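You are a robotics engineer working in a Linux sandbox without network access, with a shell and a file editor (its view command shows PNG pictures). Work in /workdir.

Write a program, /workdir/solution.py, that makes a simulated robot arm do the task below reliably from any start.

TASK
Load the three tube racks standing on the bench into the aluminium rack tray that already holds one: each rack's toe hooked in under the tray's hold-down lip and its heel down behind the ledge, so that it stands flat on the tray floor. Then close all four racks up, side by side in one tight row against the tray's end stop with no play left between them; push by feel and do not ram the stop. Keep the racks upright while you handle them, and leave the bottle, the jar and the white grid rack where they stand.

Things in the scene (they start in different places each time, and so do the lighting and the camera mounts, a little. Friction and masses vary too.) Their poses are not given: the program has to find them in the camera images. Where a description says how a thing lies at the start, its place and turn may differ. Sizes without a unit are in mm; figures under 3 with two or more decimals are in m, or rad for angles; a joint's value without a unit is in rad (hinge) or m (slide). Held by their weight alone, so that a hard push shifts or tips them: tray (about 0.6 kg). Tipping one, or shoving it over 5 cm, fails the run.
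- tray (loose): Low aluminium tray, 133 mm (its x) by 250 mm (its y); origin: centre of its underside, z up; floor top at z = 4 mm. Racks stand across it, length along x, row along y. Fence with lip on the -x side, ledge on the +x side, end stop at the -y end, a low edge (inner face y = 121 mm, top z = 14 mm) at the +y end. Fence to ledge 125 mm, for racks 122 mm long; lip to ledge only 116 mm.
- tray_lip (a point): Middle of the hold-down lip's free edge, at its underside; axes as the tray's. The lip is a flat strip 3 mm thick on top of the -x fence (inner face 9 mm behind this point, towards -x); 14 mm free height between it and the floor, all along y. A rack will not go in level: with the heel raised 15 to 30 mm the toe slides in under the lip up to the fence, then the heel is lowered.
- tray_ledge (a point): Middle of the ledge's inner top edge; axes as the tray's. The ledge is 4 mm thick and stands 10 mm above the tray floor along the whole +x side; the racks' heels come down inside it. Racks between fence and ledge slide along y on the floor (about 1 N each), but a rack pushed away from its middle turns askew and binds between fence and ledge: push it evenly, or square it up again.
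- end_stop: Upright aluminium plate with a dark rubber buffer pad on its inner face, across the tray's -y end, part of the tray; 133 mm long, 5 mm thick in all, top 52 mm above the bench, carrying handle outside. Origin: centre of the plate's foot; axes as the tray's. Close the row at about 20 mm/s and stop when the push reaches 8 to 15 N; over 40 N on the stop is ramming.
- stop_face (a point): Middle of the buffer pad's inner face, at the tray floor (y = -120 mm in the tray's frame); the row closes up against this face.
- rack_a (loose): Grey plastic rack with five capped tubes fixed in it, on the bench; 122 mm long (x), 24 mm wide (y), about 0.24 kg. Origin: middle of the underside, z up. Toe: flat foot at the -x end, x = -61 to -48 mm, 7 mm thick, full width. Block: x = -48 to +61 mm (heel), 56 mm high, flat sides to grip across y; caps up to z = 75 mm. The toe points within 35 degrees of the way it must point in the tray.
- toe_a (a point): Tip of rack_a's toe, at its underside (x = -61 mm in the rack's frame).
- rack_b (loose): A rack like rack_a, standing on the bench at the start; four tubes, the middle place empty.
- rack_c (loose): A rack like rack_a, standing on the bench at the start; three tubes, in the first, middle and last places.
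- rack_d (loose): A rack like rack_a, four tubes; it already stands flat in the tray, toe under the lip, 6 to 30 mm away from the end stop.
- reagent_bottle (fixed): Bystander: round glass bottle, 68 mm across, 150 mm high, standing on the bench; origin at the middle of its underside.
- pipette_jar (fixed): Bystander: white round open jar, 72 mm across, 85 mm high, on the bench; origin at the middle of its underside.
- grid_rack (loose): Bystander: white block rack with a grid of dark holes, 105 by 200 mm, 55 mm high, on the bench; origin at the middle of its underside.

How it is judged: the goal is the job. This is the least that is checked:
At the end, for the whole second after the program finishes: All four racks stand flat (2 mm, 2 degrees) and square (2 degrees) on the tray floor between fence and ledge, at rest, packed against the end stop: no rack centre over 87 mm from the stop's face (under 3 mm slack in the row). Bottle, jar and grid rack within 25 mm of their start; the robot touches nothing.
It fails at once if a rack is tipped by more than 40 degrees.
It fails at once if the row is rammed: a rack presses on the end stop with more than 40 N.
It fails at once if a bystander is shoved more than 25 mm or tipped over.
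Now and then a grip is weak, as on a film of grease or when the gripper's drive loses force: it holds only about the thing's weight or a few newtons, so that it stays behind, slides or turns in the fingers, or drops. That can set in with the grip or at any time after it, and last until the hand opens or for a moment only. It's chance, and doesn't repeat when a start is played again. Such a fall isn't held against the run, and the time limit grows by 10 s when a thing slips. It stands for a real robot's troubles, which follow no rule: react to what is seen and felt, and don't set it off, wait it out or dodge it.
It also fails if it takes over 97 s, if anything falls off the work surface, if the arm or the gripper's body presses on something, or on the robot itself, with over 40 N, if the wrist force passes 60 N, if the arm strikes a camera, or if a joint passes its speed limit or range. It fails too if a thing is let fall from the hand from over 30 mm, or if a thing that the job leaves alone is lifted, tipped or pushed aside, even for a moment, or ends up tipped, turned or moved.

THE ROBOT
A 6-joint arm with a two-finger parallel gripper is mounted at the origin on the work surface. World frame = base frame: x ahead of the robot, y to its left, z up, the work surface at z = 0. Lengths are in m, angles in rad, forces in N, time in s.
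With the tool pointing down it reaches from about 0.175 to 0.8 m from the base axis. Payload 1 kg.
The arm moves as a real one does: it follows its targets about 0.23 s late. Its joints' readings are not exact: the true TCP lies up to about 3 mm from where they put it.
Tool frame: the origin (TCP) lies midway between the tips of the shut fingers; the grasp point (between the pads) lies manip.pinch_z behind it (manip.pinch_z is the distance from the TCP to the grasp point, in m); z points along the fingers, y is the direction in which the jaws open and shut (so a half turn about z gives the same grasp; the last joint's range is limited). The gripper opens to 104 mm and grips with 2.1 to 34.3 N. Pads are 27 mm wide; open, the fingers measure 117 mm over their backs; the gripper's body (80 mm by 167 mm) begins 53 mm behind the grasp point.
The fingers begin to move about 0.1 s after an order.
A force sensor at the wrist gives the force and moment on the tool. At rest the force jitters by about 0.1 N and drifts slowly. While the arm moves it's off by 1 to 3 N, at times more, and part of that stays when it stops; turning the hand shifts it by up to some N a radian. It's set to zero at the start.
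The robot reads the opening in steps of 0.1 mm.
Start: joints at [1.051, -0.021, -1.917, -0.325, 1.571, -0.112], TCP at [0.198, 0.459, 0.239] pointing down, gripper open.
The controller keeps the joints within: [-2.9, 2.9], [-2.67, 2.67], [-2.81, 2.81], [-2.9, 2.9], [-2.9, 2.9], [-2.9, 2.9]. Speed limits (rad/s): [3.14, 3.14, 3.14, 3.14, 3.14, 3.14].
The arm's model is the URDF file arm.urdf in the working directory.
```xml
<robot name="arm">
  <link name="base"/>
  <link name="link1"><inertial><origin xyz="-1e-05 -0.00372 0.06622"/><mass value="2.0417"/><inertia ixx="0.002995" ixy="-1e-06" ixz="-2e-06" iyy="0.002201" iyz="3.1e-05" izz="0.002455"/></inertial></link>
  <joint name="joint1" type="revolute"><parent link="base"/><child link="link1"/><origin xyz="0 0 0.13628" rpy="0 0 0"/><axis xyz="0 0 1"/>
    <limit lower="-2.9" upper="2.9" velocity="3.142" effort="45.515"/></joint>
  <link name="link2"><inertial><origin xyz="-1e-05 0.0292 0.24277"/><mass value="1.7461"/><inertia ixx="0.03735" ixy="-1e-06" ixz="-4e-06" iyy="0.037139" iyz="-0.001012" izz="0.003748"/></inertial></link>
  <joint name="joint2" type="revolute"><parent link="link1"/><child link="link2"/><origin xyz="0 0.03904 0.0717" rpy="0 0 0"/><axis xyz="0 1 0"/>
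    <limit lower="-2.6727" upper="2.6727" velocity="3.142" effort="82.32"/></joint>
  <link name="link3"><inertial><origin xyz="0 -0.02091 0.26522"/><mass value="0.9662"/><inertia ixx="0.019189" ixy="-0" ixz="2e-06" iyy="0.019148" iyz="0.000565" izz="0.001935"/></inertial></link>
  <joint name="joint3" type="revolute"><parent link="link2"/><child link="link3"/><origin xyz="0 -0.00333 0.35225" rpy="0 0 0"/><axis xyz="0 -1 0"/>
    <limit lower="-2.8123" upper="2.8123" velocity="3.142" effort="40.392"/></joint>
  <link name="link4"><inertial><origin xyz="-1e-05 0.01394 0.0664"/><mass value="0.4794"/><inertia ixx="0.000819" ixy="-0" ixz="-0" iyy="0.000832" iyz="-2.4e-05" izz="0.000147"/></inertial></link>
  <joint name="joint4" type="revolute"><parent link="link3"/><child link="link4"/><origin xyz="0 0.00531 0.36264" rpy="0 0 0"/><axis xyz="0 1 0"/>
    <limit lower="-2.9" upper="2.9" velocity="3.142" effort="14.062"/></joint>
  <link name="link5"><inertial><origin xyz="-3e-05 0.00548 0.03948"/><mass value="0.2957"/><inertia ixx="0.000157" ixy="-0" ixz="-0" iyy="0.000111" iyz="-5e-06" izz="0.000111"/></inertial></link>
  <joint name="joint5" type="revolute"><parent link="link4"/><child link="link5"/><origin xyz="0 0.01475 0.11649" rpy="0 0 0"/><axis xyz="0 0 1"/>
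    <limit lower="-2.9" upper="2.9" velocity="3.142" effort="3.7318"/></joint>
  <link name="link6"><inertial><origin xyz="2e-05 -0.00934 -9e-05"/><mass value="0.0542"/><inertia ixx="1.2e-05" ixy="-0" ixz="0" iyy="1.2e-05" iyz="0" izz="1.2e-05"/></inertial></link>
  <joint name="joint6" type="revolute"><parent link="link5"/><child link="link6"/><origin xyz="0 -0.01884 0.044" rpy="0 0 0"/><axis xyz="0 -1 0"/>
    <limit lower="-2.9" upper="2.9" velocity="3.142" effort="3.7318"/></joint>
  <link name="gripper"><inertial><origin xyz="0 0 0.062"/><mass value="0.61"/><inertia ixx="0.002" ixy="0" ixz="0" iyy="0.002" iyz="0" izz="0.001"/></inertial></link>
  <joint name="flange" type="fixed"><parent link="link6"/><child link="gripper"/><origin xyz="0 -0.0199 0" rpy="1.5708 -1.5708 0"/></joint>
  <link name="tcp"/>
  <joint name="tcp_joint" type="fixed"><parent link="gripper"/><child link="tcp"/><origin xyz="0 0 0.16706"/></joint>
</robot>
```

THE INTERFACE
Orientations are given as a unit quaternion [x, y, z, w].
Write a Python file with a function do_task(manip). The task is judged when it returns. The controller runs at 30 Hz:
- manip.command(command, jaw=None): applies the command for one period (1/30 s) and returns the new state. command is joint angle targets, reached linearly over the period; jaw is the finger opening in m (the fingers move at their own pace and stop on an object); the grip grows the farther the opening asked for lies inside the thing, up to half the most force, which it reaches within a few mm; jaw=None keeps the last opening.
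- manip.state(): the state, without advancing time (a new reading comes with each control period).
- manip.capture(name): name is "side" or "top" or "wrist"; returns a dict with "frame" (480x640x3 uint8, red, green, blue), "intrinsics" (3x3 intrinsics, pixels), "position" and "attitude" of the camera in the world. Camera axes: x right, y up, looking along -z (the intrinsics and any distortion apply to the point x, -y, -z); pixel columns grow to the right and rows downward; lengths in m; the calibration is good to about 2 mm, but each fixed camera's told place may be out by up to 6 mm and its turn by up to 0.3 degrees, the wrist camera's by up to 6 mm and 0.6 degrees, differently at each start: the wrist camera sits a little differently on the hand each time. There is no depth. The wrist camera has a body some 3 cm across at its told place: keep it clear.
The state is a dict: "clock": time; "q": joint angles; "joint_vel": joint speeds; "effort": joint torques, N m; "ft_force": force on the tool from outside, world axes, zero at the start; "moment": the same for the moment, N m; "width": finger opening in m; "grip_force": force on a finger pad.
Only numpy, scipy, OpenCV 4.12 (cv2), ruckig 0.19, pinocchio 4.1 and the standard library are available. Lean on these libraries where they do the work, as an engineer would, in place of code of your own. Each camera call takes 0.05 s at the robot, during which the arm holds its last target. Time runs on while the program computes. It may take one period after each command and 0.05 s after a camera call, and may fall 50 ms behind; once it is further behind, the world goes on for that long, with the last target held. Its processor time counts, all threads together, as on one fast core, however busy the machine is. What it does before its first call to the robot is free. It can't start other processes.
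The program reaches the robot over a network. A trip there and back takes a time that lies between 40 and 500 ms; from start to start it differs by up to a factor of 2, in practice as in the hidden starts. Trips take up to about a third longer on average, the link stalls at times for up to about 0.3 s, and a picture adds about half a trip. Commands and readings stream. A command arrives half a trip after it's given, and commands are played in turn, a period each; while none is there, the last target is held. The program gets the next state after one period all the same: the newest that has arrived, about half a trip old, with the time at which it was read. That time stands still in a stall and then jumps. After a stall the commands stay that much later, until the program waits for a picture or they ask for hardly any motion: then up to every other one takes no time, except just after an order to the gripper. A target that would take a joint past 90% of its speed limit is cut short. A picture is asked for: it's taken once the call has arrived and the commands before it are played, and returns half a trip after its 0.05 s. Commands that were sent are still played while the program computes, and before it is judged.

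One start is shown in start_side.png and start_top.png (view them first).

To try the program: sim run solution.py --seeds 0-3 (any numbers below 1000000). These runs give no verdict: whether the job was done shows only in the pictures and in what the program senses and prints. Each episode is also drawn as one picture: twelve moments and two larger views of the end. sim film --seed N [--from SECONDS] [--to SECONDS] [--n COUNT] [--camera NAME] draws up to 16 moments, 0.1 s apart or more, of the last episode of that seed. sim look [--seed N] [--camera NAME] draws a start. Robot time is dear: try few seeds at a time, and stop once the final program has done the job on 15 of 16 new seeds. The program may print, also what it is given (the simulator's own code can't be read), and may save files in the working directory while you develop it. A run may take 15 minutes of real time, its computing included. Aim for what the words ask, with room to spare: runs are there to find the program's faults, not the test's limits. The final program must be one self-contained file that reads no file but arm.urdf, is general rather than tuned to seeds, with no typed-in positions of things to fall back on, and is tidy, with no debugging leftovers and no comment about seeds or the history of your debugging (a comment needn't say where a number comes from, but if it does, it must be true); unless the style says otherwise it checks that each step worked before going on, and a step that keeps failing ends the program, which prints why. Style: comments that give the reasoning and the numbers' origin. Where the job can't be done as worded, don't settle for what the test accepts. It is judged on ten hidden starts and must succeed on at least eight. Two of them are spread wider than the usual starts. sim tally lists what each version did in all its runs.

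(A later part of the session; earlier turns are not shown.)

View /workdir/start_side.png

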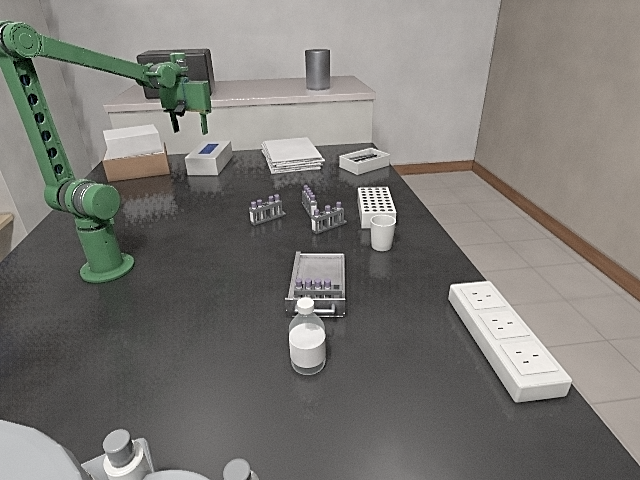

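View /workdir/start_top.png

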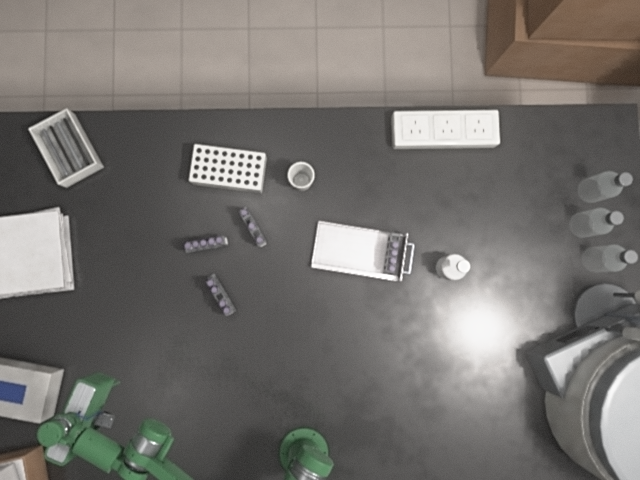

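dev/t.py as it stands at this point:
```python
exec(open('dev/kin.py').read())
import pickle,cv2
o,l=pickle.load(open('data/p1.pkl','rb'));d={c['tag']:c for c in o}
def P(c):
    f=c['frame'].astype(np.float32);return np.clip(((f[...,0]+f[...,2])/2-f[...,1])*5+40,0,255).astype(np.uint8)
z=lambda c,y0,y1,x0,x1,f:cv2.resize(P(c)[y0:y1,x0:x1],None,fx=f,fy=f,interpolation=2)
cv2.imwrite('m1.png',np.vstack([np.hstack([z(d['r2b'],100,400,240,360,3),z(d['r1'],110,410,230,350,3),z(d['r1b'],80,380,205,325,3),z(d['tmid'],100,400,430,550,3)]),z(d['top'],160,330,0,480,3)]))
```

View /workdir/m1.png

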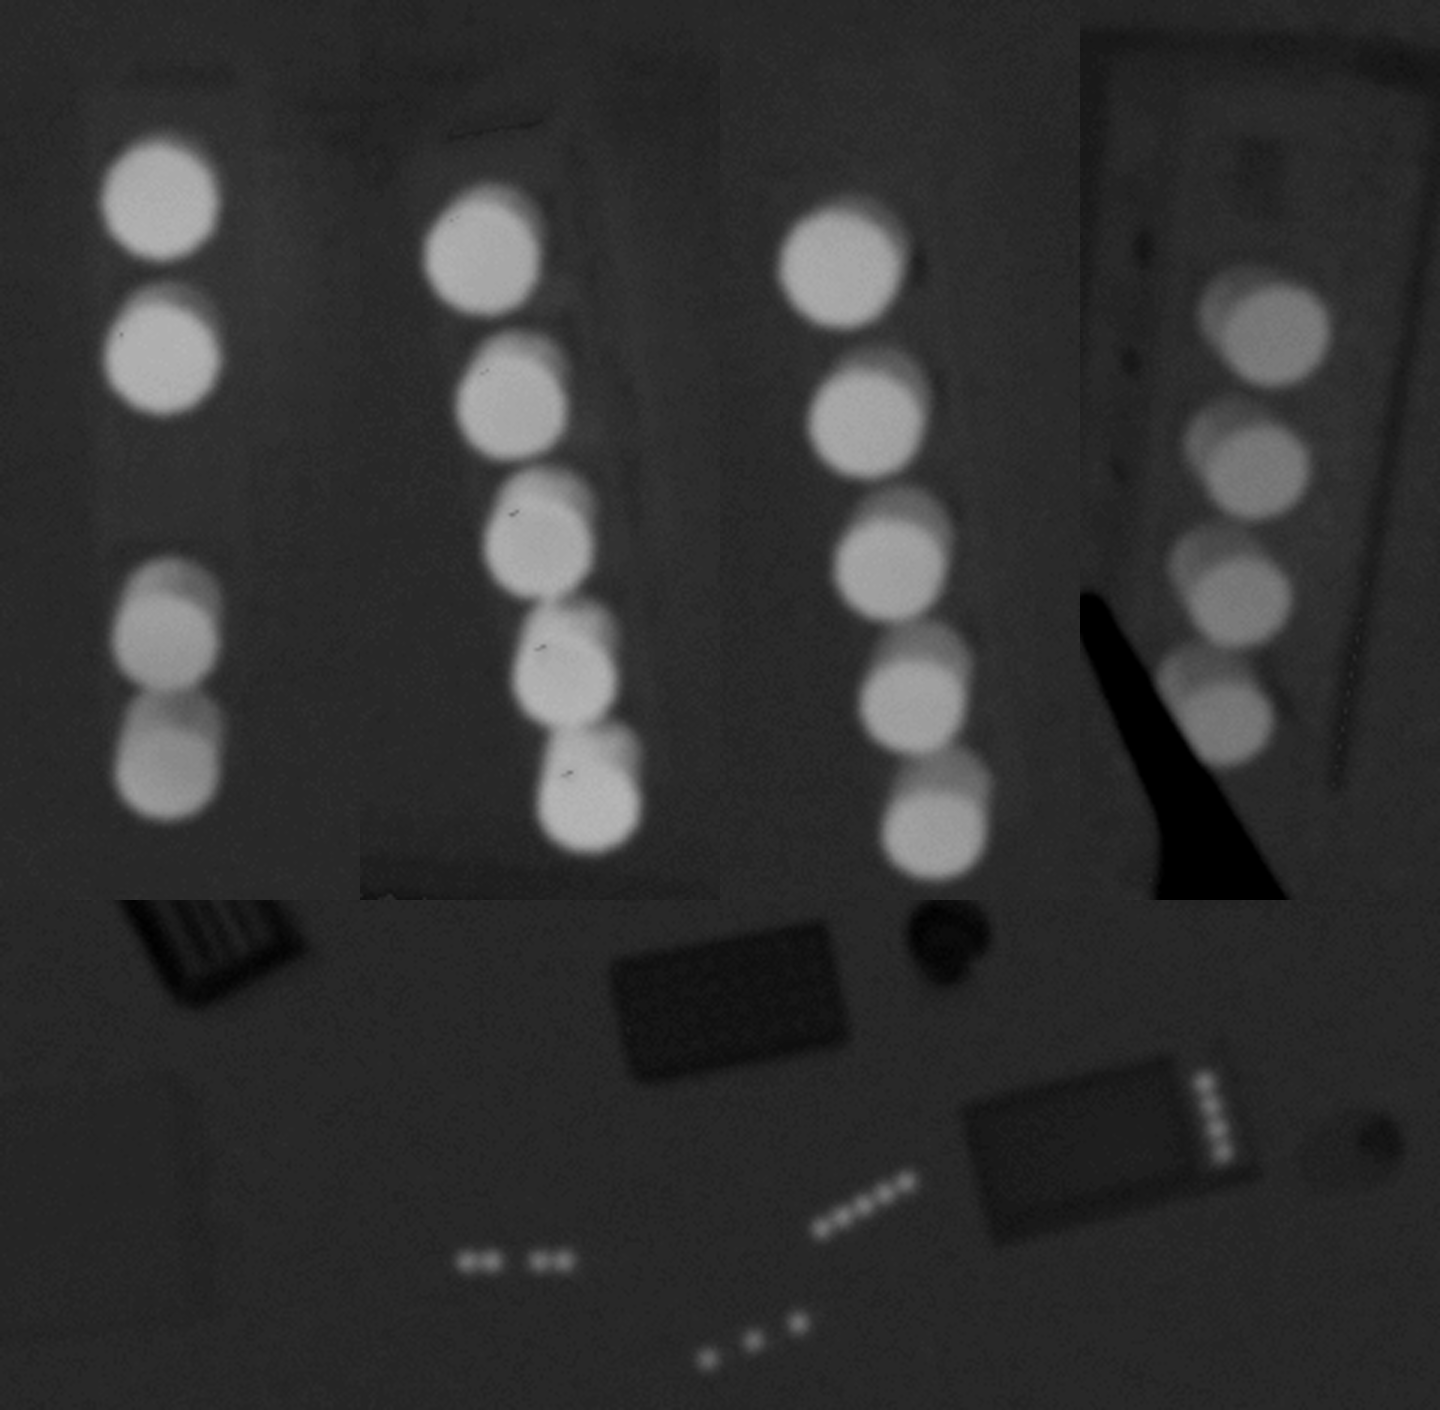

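```bash
cd /workdir; cat > probe2.py <<'E'
import pickle,time,os,numpy as np
def do_task(m):
    o={};t=[]
    for n in ('top','wrist'):
        o[n]=m.capture(n);t.append(m.state()['clock'])
    o['s']=m.state()
    k='%08x'%(abs(hash(tuple(o['top']['position'].round(6))))%2**32)
    print(k,np.round(t,2));pickle.dump(o,open(f'data/s_{k}.pkl','wb'))
E
sim run probe2.py --seeds 1-24 | grep -v -e peaks -e printed -e drawn | paste - - > dev/starts.txt; cat dev/starts.txt; ls data | wc -l
```

```text
seed 1: ran (1.62 s)	    d15b0ab9 [0.13 0.28]
seed 2: ran (1.63 s)	    b4b3d14f [0.13 0.29]
seed 3: ran (1.75 s)	    e116a0dd [0.17 0.39]
seed 4: ran (1.75 s)	    1ae2d408 [0.17 0.38]
seed 5: ran (1.76 s)	    7988ab66 [0.18 0.4 ]
seed 6: ran (1.72 s)	    8f2ef8da [0.16 0.38]
seed 7: ran (1.71 s)	    1baaa499 [0.16 0.36]
seed 8: ran (1.63 s)	    9e019b69 [0.13 0.3 ]
seed 9: ran (1.68 s)	    8e61f0d3 [0.15 0.32]
seed 10: ran (1.67 s)	    dfd9f9ad [0.14 0.32]
seed 11: ran (1.73 s)	    3298f915 [0.17 0.38]
seed 12: ran (1.59 s)	    ae9007b3 [0.12 0.26]
seed 13: ran (1.66 s)	    5d13e44b [0.13 0.32]
seed 14: ran (1.62 s)	    ca322894 [0.12 0.28]
seed 15: ran (1.62 s)	    9ebd1b16 [0.13 0.28]
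seed 16: ran (1.6 s)	    8a7ca7f3 [0.12 0.26]
seed 17: ran (1.75 s)	    e3d8e566 [0.17 0.39]
seed 18: ran (1.62 s)	    3f7a29c6 [0.12 0.28]
seed 19: ran (1.62 s)	    1011e6f8 [0.12 0.29]
seed 20: ran (1.72 s)	    feea2bed [0.17 0.38]
seed 21: ran (1.62 s)	    60cef4b2 [0.12 0.29]
seed 22: ran (1.62 s)	    2aa5433a [0.13 0.29]
seed 23: ran (1.61 s)	    3e076bbc [0.12 0.28]
seed 24: ran (1.62 s)	    9ad8fdb2 [0.13 0.29]
24 run	
25
```

```bash
cd /workdir; awk '/^seed/{gsub(":","",$2); print "mv data/s_"$6".pkl data/s"$2".pkl"}' dev/starts.txt | sh; cat > dev/v0.py <<'E'
exec(open('dev/kin.py').read())
import pickle,cv2,time
from scipy.spatial.transform import Rotation as R
from scipy.optimize import least_squares
from scipy import ndimage as ni
def pose(p,rv=(0,0,0)):
    T=np.eye(4);T[:3,:3]=R.from_rotvec(rv).as_matrix();T[:3,3]=p;return T
def ap(T,P):return np.asarray(P)@T[:3,:3].T+T[:3,3]
inv=np.linalg.inv
class V:
    def __init__(s,c):
        s.c=c;s.K=c['intrinsics'];s.T=np.eye(4);s.T[:3,:3]=R.from_quat(c['attitude']).as_matrix()@np.diag([1,-1,-1]);s.T[:3,3]=c['position']
        f=c['frame'].astype(np.float32);s.p=(f[...,0]+f[...,2])/2-f[...,1];s.g=f.mean(2)
    def proj(s,P,T=None):
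        c=ap(inv(s.T if T is None else T),P)@s.K.T;return c[...,:2]/c[...,2:]
    def bp(s,uv,z,T=None):
        T=s.T if T is None else T
        uv=np.atleast_2d(uv);d=np.c_[uv,np.ones(len(uv))]@inv(s.K).T@T[:3,:3].T;return T[:3,3]+d*((z-T[2,3])/d[:,2:])
def samp(im,uv):return ni.map_coordinates(im,[uv[...,1],uv[...,0]],order=1,mode='nearest')
E
cat > dev/t.py <<'E'
exec(open('dev/v0.py').read())
ims=[];ws=[]
for k in range(1,25):
    o=pickle.load(open(f'data/s{k}.pkl','rb'));v=V(o['top']);w=V(o['wrist'])
    X=inv(fk(o['s']['q']))@w.T
    p=cv2.GaussianBlur(v.p,(0,0),1.);pk=(p==ni.maximum_filter(p,5))&(p>6);y,x=np.nonzero(pk);P=v.bp(np.c_[x,y],.075)
    m=(np.hypot(P[:,0],P[:,1])<.8)&(np.abs(P[:,1])<.6)
    print(k,m.sum(),p[y,x][m].min().round(1),p[y,x][m].max().round(1),np.median(p).round(1),v.K[0,0].round(1),w.K[[0,0,1],[0,2,2]].round(1),(X[:3,3]*1e3).round(1),R.from_matrix(X[:3,:3]).as_rotvec(),o['s']['width'])
    ims.append(o['top']['frame'][110:380,100:560,::-1]);ws.append(cv2.resize(o['wrist']['frame'][...,::-1],(320,240)))
cv2.imwrite('m1.png',np.vstack([np.hstack(ims[i:i+4]) for i in range(8,24,4)]))
cv2.imwrite('m2.png',np.vstack([np.hstack(ws[i:i+4]) for i in range(0,12,4)]))
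E
python3 dev/t.py
```

View /workdir/m1.png

View /workdir/m2.png

```text
1 16 9.9 13.3 -0.3 501.2 [486.2 329.3 227.9] [  82.4   19.  -146.6] [-0.2425 -0.2427  1.5568] 0.103694
2 16 11.9 14.2 0.6 501.2 [486.2 329.3 227.9] [  82.4   19.  -146.6] [-0.2425 -0.2428  1.5568] 0.103694
3 16 12.4 14.5 -0.1 501.2 [486.2 329.3 227.9] [  82.4   19.  -146.6] [-0.2425 -0.2427  1.5568] 0.103694
4 16 12.1 15.0 0.2 501.2 [486.2 329.3 227.9] [  82.4   19.  -146.6] [-0.2425 -0.2428  1.5568] 0.103694
5 16 12.0 13.7 -0.2 501.2 [486.2 329.3 227.9] [  82.4   19.  -146.6] [-0.2425 -0.2427  1.5568] 0.103694
6 16 10.6 13.4 0.2 501.2 [486.2 329.3 227.9] [  82.4   19.  -146.6] [-0.2425 -0.2428  1.5568] 0.103694
7 16 13.0 15.2 0.8 501.2 [486.2 329.3 227.9] [  82.4   19.  -146.6] [-0.2425 -0.2428  1.5568] 0.103694
8 16 11.8 13.2 -0.3 501.2 [486.2 329.3 227.9] [  82.4   19.  -146.6] [-0.2425 -0.2428  1.5568] 0.103694
9 16 13.0 14.6 0.2 501.2 [486.2 329.3 227.9] [  82.4   19.  -146.6] [-0.2424 -0.2427  1.5568] 0.103694
10 16 10.7 15.0 0.6 501.2 [486.2 329.3 227.9] [  82.4   19.  -146.6] [-0.2425 -0.2428  1.5568] 0.103694
11 16 12.4 14.5 -0.3 501.2 [486.2 329.3 227.9] [  82.4   19.  -146.6] [-0.2424 -0.2427  1.5568] 0.103694
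12 16 11.1 13.5 0.3 501.2 [486.2 329.3 227.9] [  82.4   19.  -146.6] [-0.2425 -0.2428  1.5568] 0.103694
13 14 6.4 12.8 0.2 501.2 [486.2 329.3 227.9] [  82.4   19.  -146.6] [-0.2425 -0.2427  1.5568] 0.103694
14 16 12.6 14.9 0.5 501.2 [486.2 329.3 227.9] [  82.4   19.  -146.6] [-0.2425 -0.2428  1.5569] 0.103694
15 16 9.9 12.1 0.1 501.2 [486.2 329.3 227.9] [  82.4   19.  -146.6] [-0.2425 -0.2427  1.5568] 0.103694
16 16 11.2 13.0 0.2 501.2 [486.2 329.3 227.9] [  82.4   19.  -146.6] [-0.2425 -0.2428  1.5568] 0.103694
17 16 8.8 13.5 0.3 501.2 [486.2 329.3 227.9] [  82.4   19.  -146.6] [-0.2425 -0.2428  1.5569] 0.103694
18 16 10.5 15.0 -0.3 501.2 [486.2 329.3 227.9] [  82.4   19.  -146.6] [-0.2425 -0.2427  1.5568] 0.103694
19 16 10.7 12.7 0.5 501.2 [486.2 329.3 227.9] [  82.4   19.  -146.6] [-0.2425 -0.2427  1.5568] 0.103694
20 16 12.5 15.9 0.9 501.2 [486.2 329.3 227.9] [  82.4   19.  -146.6] [-0.2424 -0.2427  1.5568] 0.103694
21 16 10.9 12.8 0.1 501.2 [486.2 329.3 227.9] [  82.4   19.  -146.6] [-0.2425 -0.2428  1.5568] 0.103694
22 16 13.3 15.5 1.1 501.2 [486.2 329.3 227.9] [  82.4   19.  -146.6] [-0.2425 -0.2427  1.5569] 0.103694
23 16 11.4 13.8 0.2 501.2 [486.2 329.3 227.9] [  82.4   19.  -146.6] [-0.2425 -0.2428  1.5569] 0.103694
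24 16 12.3 14.8 1.0 501.2 [486.2 329.3 227.9] [  82.4   19.  -146.6] [-0.2425 -0.2428  1.5568] 0.103694
```

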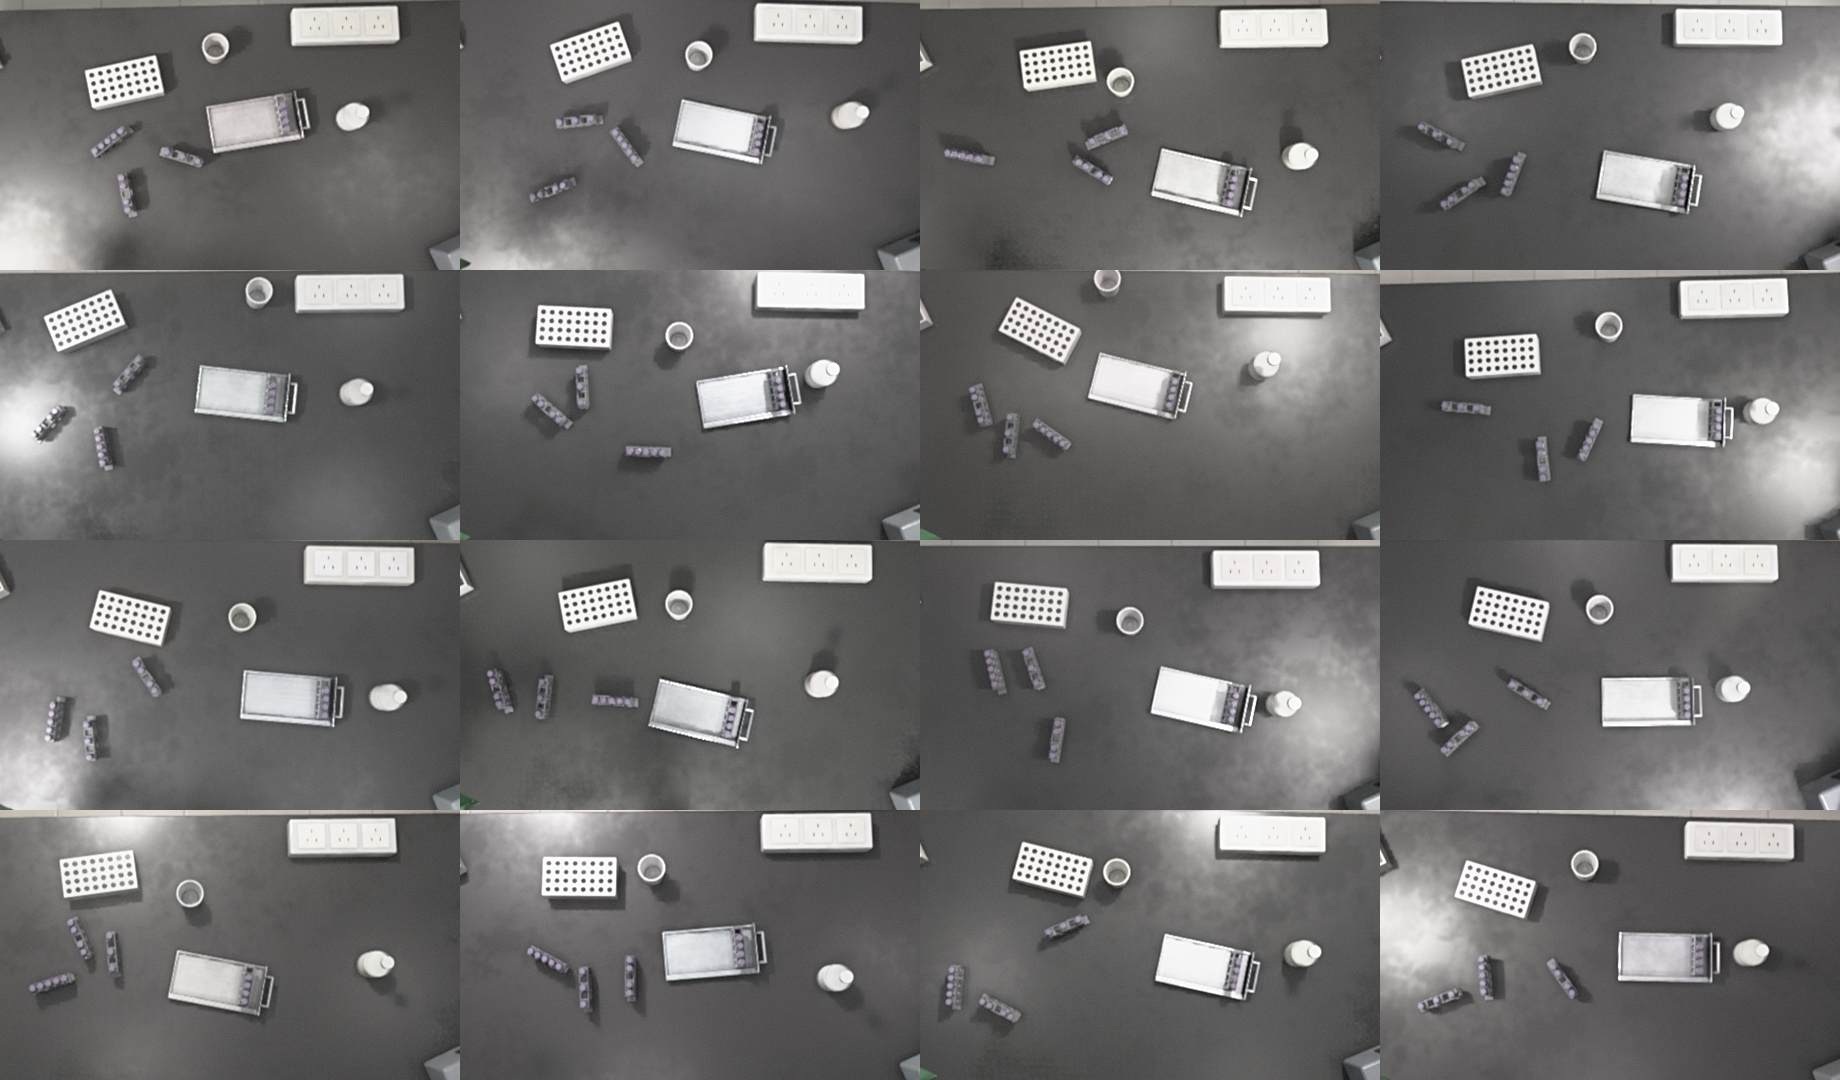

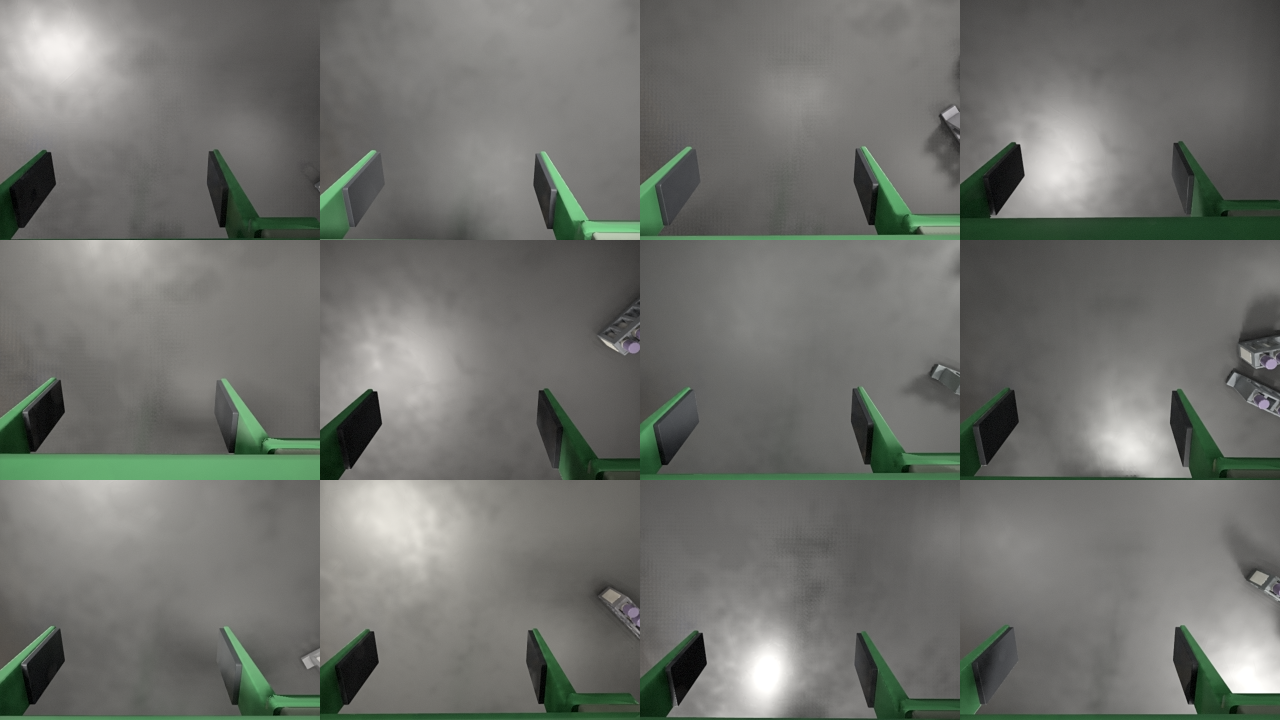

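```bash
cd /workdir; cat >> dev/v0.py <<'E'
def edges(v,ch,T,P,tan,inn,reach):
    uv=v.proj(P,T);t=v.proj(P+1e-4*tan,T)-uv;t/=np.linalg.norm(t,axis=1)[:,None];n=np.c_[-t[:,1],t[:,0]]
    n*=np.sign(((v.proj(P+1e-4*inn,T)-uv)*n).sum(1))[:,None]
    s=np.arange(-reach-1,reach+1.01,.5)
    pr=np.mean([samp(ch,uv[:,None]+s[None,:,None]*n[:,None]+k*t[:,None]) for k in(-1,0,1)],0)
    g=ni.gaussian_filter1d(pr,1.6,axis=1,order=1,mode='nearest')*2
    i=np.argmax(g[:,2:-2],1)+2;r=np.arange(len(i));a,b,c=g[r,i-1],g[r,i],g[r,i+1]
    d=s[i]+.5*np.clip(.5*(a-c)/np.minimum(a-2*b+c,-1e-6),-1,1)
    ok=(uv[:,0]>5)&(uv[:,0]<635)&(uv[:,1]>5)&(uv[:,1]<475)&(b>=a)&(b>=c)
    return uv+d[:,None]*n,n,b*ok
E
cat > dev/cal.py <<'E'
exec(open('dev/v0.py').read())
o,l=pickle.load(open('data/p1.pkl','rb'));d={c['tag']:V(c) for c in o}
X0=inv(fk(d['w0'].c['q']))@d['w0'].T
A=np.linspace(0,2*np.pi,40,endpoint=False);C=np.c_[np.cos(A),np.sin(A),0*A];Tn=np.c_[-np.sin(A),np.cos(A),0*A]
init={'hi':{'b':[(75,188),(107,188),None,(171,188),(203,188)],'c':[(388,310),None,(445,291),None,(503,272)],'a':[(547,154),(580,139),(613,124)]},
'r2':{'b':[(159,262),(209,262),None,(312,263),(362,263)]},'r2b':{'b':[(293,167),(294,219),None,(295,312),(296,358)]},
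'r1':{'a':[(270,196),(280,245),(290,292),(298,336),(306,379)]},'r1b':{'a':[(276,358),(269,314),(261,269),(254,221),(245,168)]},
'thi':{'d':[None,(443,167),(439,198),(436,230),(433,260)]},'tmid':{'d':[None,(495,212),(487,257),(483,300)]}}
obs=[]
for t,rs in init.items():
  v=d[t]
  for r,L in rs.items():
    for k,uv in enumerate(L):
      if uv is None:continue
      z=.075+.004*(r=='d');c=np.r_[v.bp(uv,z)[0,:2],.008]
      for reach in(5,3,2):
        e,n,w=edges(v,v.p,v.T,np.r_[c[:2],z]+c[2]*C,Tn,-C,reach);m=w>.5*np.median(w)
        W=v.bp(e[m],z)[:,:2]
        s=least_squares(lambda c:(np.linalg.norm(W-c[:2],axis=1)-c[2])*1e3,c,loss='cauchy',f_scale=.2);c=s.x
      print(t,r,k,c*1e3,s.fun.std().round(2));obs.append((t,r,k,v.proj(np.r_[c[:2],z]),e[m]))
def un(x):
    X=X0@pose(x[:3]/1e3,x[3:6]/1e3);return X,{r:x[9+3*i:12+3*i] for i,r in enumerate('abcd')}
def res(x):
    X,rp=un(x);o=[]
    for t,r,k,uv,e in obs:
        v=d[t];p=rp[r];u=np.array([np.cos(p[2]),np.sin(p[2]),0])
        o+=list(v.proj(np.r_[p[:2],.075+.004*(r=='d')+x[7]/1e3]-u*(k-2)*x[6]/1e3,v.T@inv(X0)@X)-uv)
    return np.r_[o,x[:3]/10,x[3:6]/10,x[7]/3,x[8]]
x=np.r_[np.zeros(6),20.5,0,0,.54,.04,2,.5,.34,1.57,.42,.13,1.9,.63,-.28,.25]
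s=least_squares(res,x);print(s.x,s.fun.std());print(s.fun.round(1))
X,rp=un(s.x);print(X)
pickle.dump((X,rp,s.x),open('data/cal1.pkl','wb'))
ims=[]
for t,r in(('r2','b'),('r2b','b'),('r1','a'),('r1b','a')):
  v=d[t];T=v.T@inv(X0)@X;p=rp[r];Tr=pose([p[0],p[1],s.x[7]/1e3],[0,0,p[2]])
  def rect(z):
    gx,gy=np.meshgrid(np.arange(-80,80,.125),np.arange(-18,18,.125));return samp(v.g,v.proj(ap(Tr,np.stack([gx,gy,0*gx+z],-1)/1e3),T))
  for z in (56,7):
    im=cv2.cvtColor(rect(z).astype(np.uint8),cv2.COLOR_GRAY2BGR)
    for xx in ((-54.5,54.5) if z>50 else (-67.5,-54.5)):im[::4,int((xx+80)*8)]=(0,0,255)
    im[[48,240],::4]=(0,0,255);ims.append(im)
cv2.imwrite('m1.png',np.vstack([ims[i] for i in(0,1,2,4,6,7)]))
E
python3 dev/cal.py
```

View /workdir/m1.png

```text
hi b 0 [502.4949 394.3194   7.6938] 0.25
hi b 1 [502.2562 372.795    7.7439] 0.18
hi b 3 [501.811  329.6448   7.6434] 0.28
hi b 4 [501.6909 307.8872   7.8351] 0.2
hi c 0 [411.4725 178.815    7.6849] 0.19
hi c 2 [426.3699 138.6958   7.8556] 0.24
hi c 4 [441.7552  98.0368   7.5931] 0.24
hi a 0 [525.8619  76.1162   7.6809] 0.26
hi a 1 [535.8347  57.1013   7.6056] 0.27
hi a 2 [545.8706  37.9042   7.7705] 0.29
r2 b 0 [501.9896 394.5001   7.631 ] 0.14
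r2 b 1 [501.7889 372.8065   7.8991] 0.09
r2 b 3 [501.3113 329.5688   7.6613] 0.14
r2 b 4 [501.0609 307.8684   7.7767] 0.14
r2b b 0 [500.3783 387.8771   7.6397] 0.08
r2b b 1 [500.1324 366.2056   7.7877] 0.16
r2b b 3 [499.6516 322.9244   7.6765] 0.21
r2b b 4 [499.4474 301.0266   7.7967] 0.25
r1 a 0 [524.9264  69.0203   7.7566] 0.16
r1 a 1 [534.9228  49.8622   7.6658] 0.21
r1 a 2 [544.9617  30.6668   7.8615] 0.21
r1 a 3 [555.0898  11.3108   7.7315] 0.23
r1 a 4 [565.1949  -8.1583   7.937 ] 0.22
r1b a 0 [531.1161  76.275    7.8345] 0.19
r1b a 1 [541.1185  57.2347   7.6429] 0.22
r1b a 2 [551.1689  38.0216   7.7589] 0.16
r1b a 3 [561.2082  18.8324   7.7505] 0.15
r1b a 4 [571.2142  -0.2496   7.8254] 0.14
thi d 1 [ 648.9387 -272.5394    7.7651] 0.36
thi d 2 [ 627.9338 -277.1171    7.7292] 0.22
thi d 3 [ 606.8374 -282.0915    7.7932] 0.29
thi d 4 [ 585.8097 -286.8024    7.5953] 0.24
tmid d 1 [ 649.1569 -272.6146    7.7326] 0.18
tmid d 2 [ 628.055  -277.3669    7.6726] 0.17
tmid d 3 [ 606.7543 -282.3415    7.7867] 0.22
[ 4.0498 -2.4412 -0.0216 -0.8268  0.0643 -1.0279 21.5941  0.0433  0.      0.5481  0.0343  2.0533  0.504   0.347   1.5613  0.429   0.1346  1.9309  0.6313
 -0.2805  0.2244] 0.1807904376566182
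[-0.3  0.2 -0.1  0.1  0.   0.2 -0.1  0.3 -0.3  0.2  0.3 -0.2  0.1  0.  -0.1  0.1  0.1  0.1  0.1  0.1  0.  -0.2 -0.  -0.1  0.2 -0.1  0.2 -0.2 -0.1  0.1 -0.
  0.1  0.   0.1 -0.  -0.3  0.   0.1  0.1  0.2  0.1  0.2 -0.  -0.1  0.  -0.7 -0.1  0.3 -0.   0.  -0.   0.   0.   0.   0.  -0.3  0.1 -0.3  0.3 -0.1  0.1 -0.2
  0.1 -0.  -0.1  0.3 -0.   0.3 -0.3 -0.1  0.4 -0.2 -0.  -0.1  0.  -0.1  0.   0. ]
[[ 0.0013 -0.9523 -0.305   0.0847]
 [ 1.      0.0014 -0.0001  0.0231]
 [ 0.0005 -0.305   0.9523 -0.1459]
 [ 0.      0.      0.      1.    ]]
```

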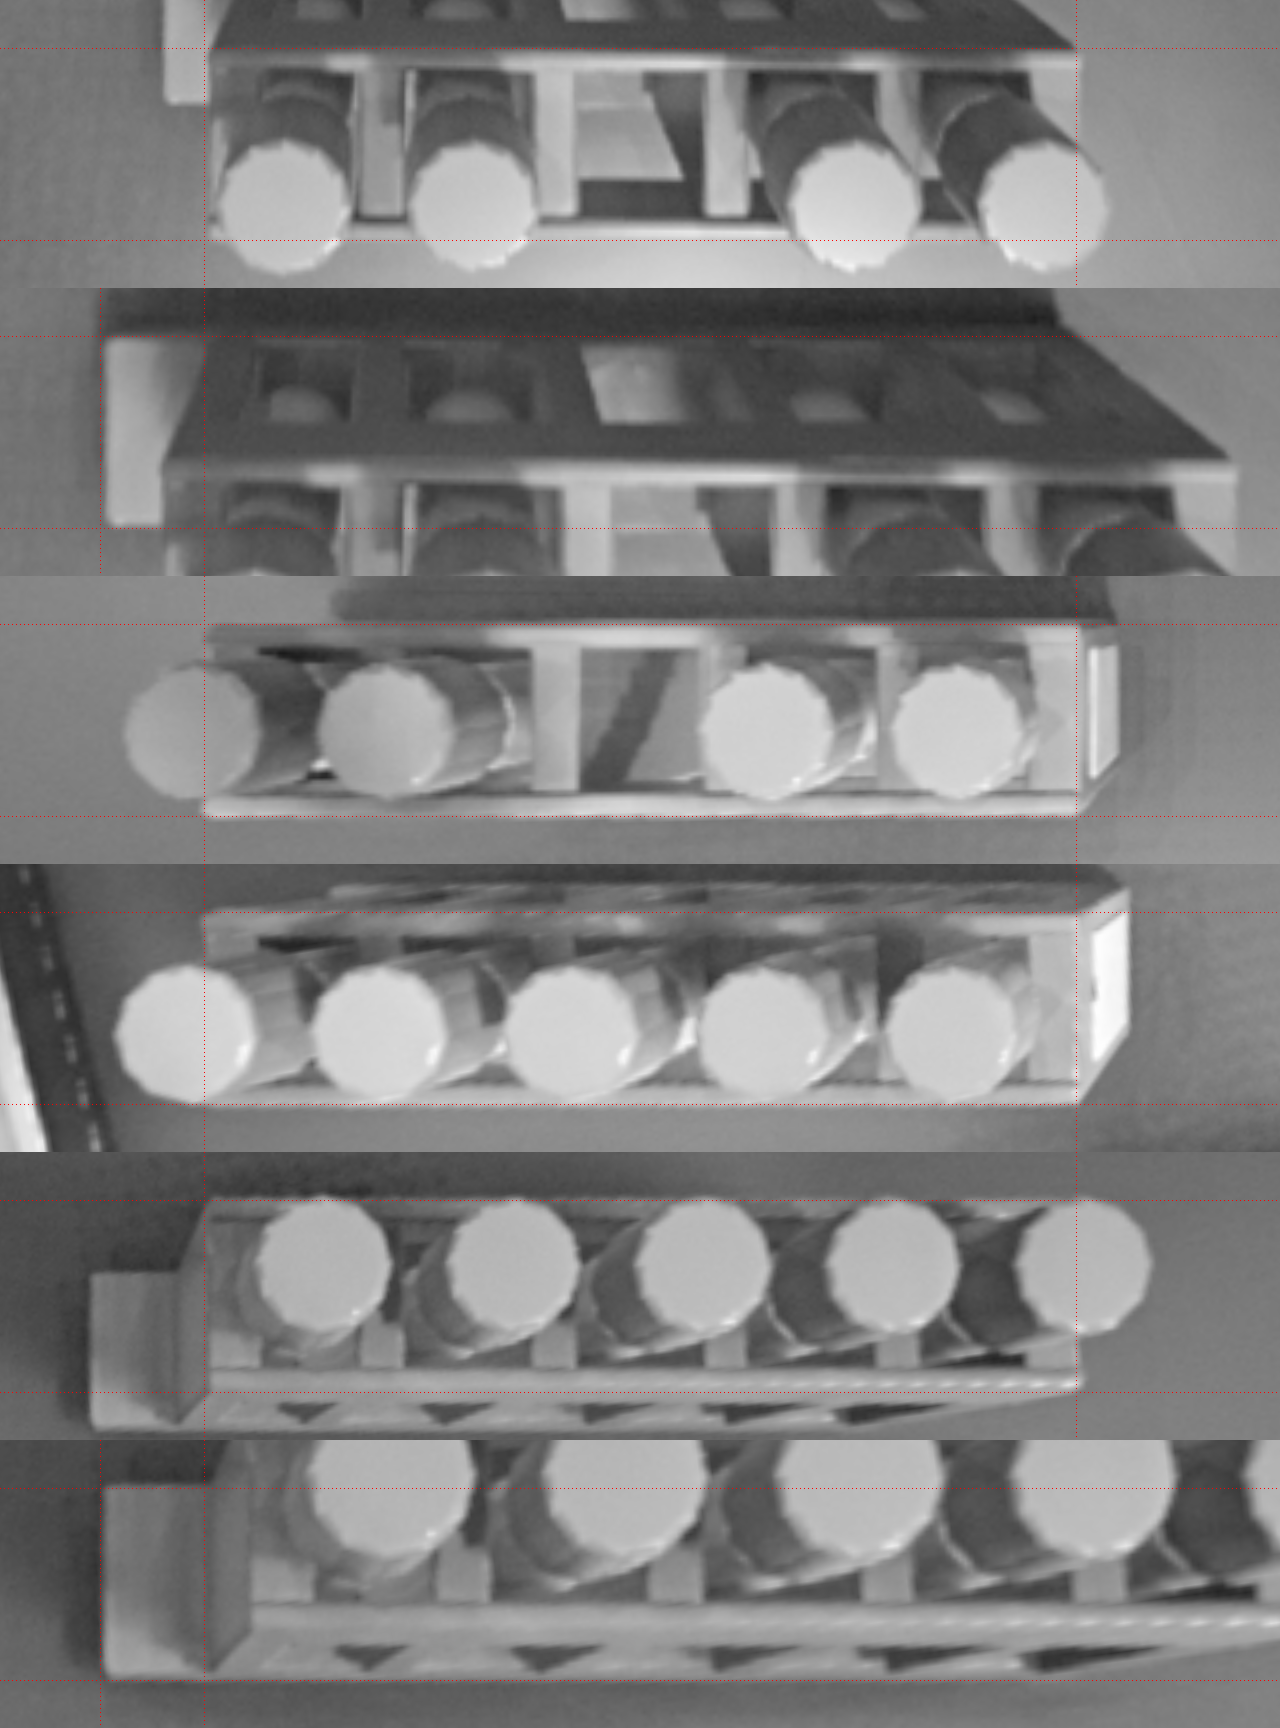

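```bash
cd /workdir; cat > dev/cal2.py <<'E'
exec(open('dev/v0.py').read())
o,l=pickle.load(open('data/p1.pkl','rb'));d={c['tag']:V(c) for c in o}
X0=inv(fk(d['w0'].c['q']))@d['w0'].T
X,rp,x=pickle.load(open('data/cal1.pkl','rb'))
ims=[]
for t in('r2b','tlow','t90'):
  v=d[t];w=v.c['width']*1e3
  for sg in(-1,1):
    gy,gz=np.meshgrid(np.arange(-4,40,.125),np.arange(6,-66,-.125))
    uv=v.proj(np.stack([0*gy+13.5,sg*(w/2+gy),gz],-1)/1e3,X)
    im=cv2.remap(v.c['frame'][...,::-1],uv.astype(np.float32),None,cv2.INTER_CUBIC);im=(255*(im/255.)**.7).astype(np.uint8)
    im[48::80,::4]=(0,0,255);im[::4,32::40]=(0,0,255);ims.append(im)
cv2.imwrite('m1.png',np.vstack([np.hstack(ims[0::2]),np.hstack(ims[1::2])]))
p=rp['d'];Tt=pose([p[0],p[1],0],[0,0,p[2]])@pose([-.006,.095,0]);ims=[]
for t in('thi','tmid','tlow','t90'):
  v=d[t];T=v.T@inv(X0)@X;print(t,ap(inv(Tt),T[:3,3]))
  row=[]
  for z,x0 in((21,-80),(14,45)):
    gy,gx=np.meshgrid(np.arange(140,-140,-.2),np.arange(x0+35,x0,-.2))
    im=cv2.remap(v.c['frame'][...,::-1],v.proj(ap(Tt,np.stack([gx,gy,0*gx+z],-1)/1e3),T).astype(np.float32),None,cv2.INTER_CUBIC)
    for xx in(-66.5,-53.5,62.5,66.5):
      if x0<xx<x0+35:im[int((x0+35-xx)*5),::6]=(0,0,255)
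    for yy in(125,121,-120,-125):im[::6,(140-yy)*5]=(0,0,255)
    row.append(im)
  ims+=row[::-1]
cv2.imwrite('m2.png',np.vstack(ims))
E
python3 dev/cal2.py
```

View /workdir/m1.png

View /workdir/m2.png

```text
thi [ 0.0844 -0.0197  0.3959]
tmid [ 0.0845 -0.0199  0.2867]
tlow [0.091  0.0092 0.2063]
t90 [0.0199 0.086  0.2858]
```

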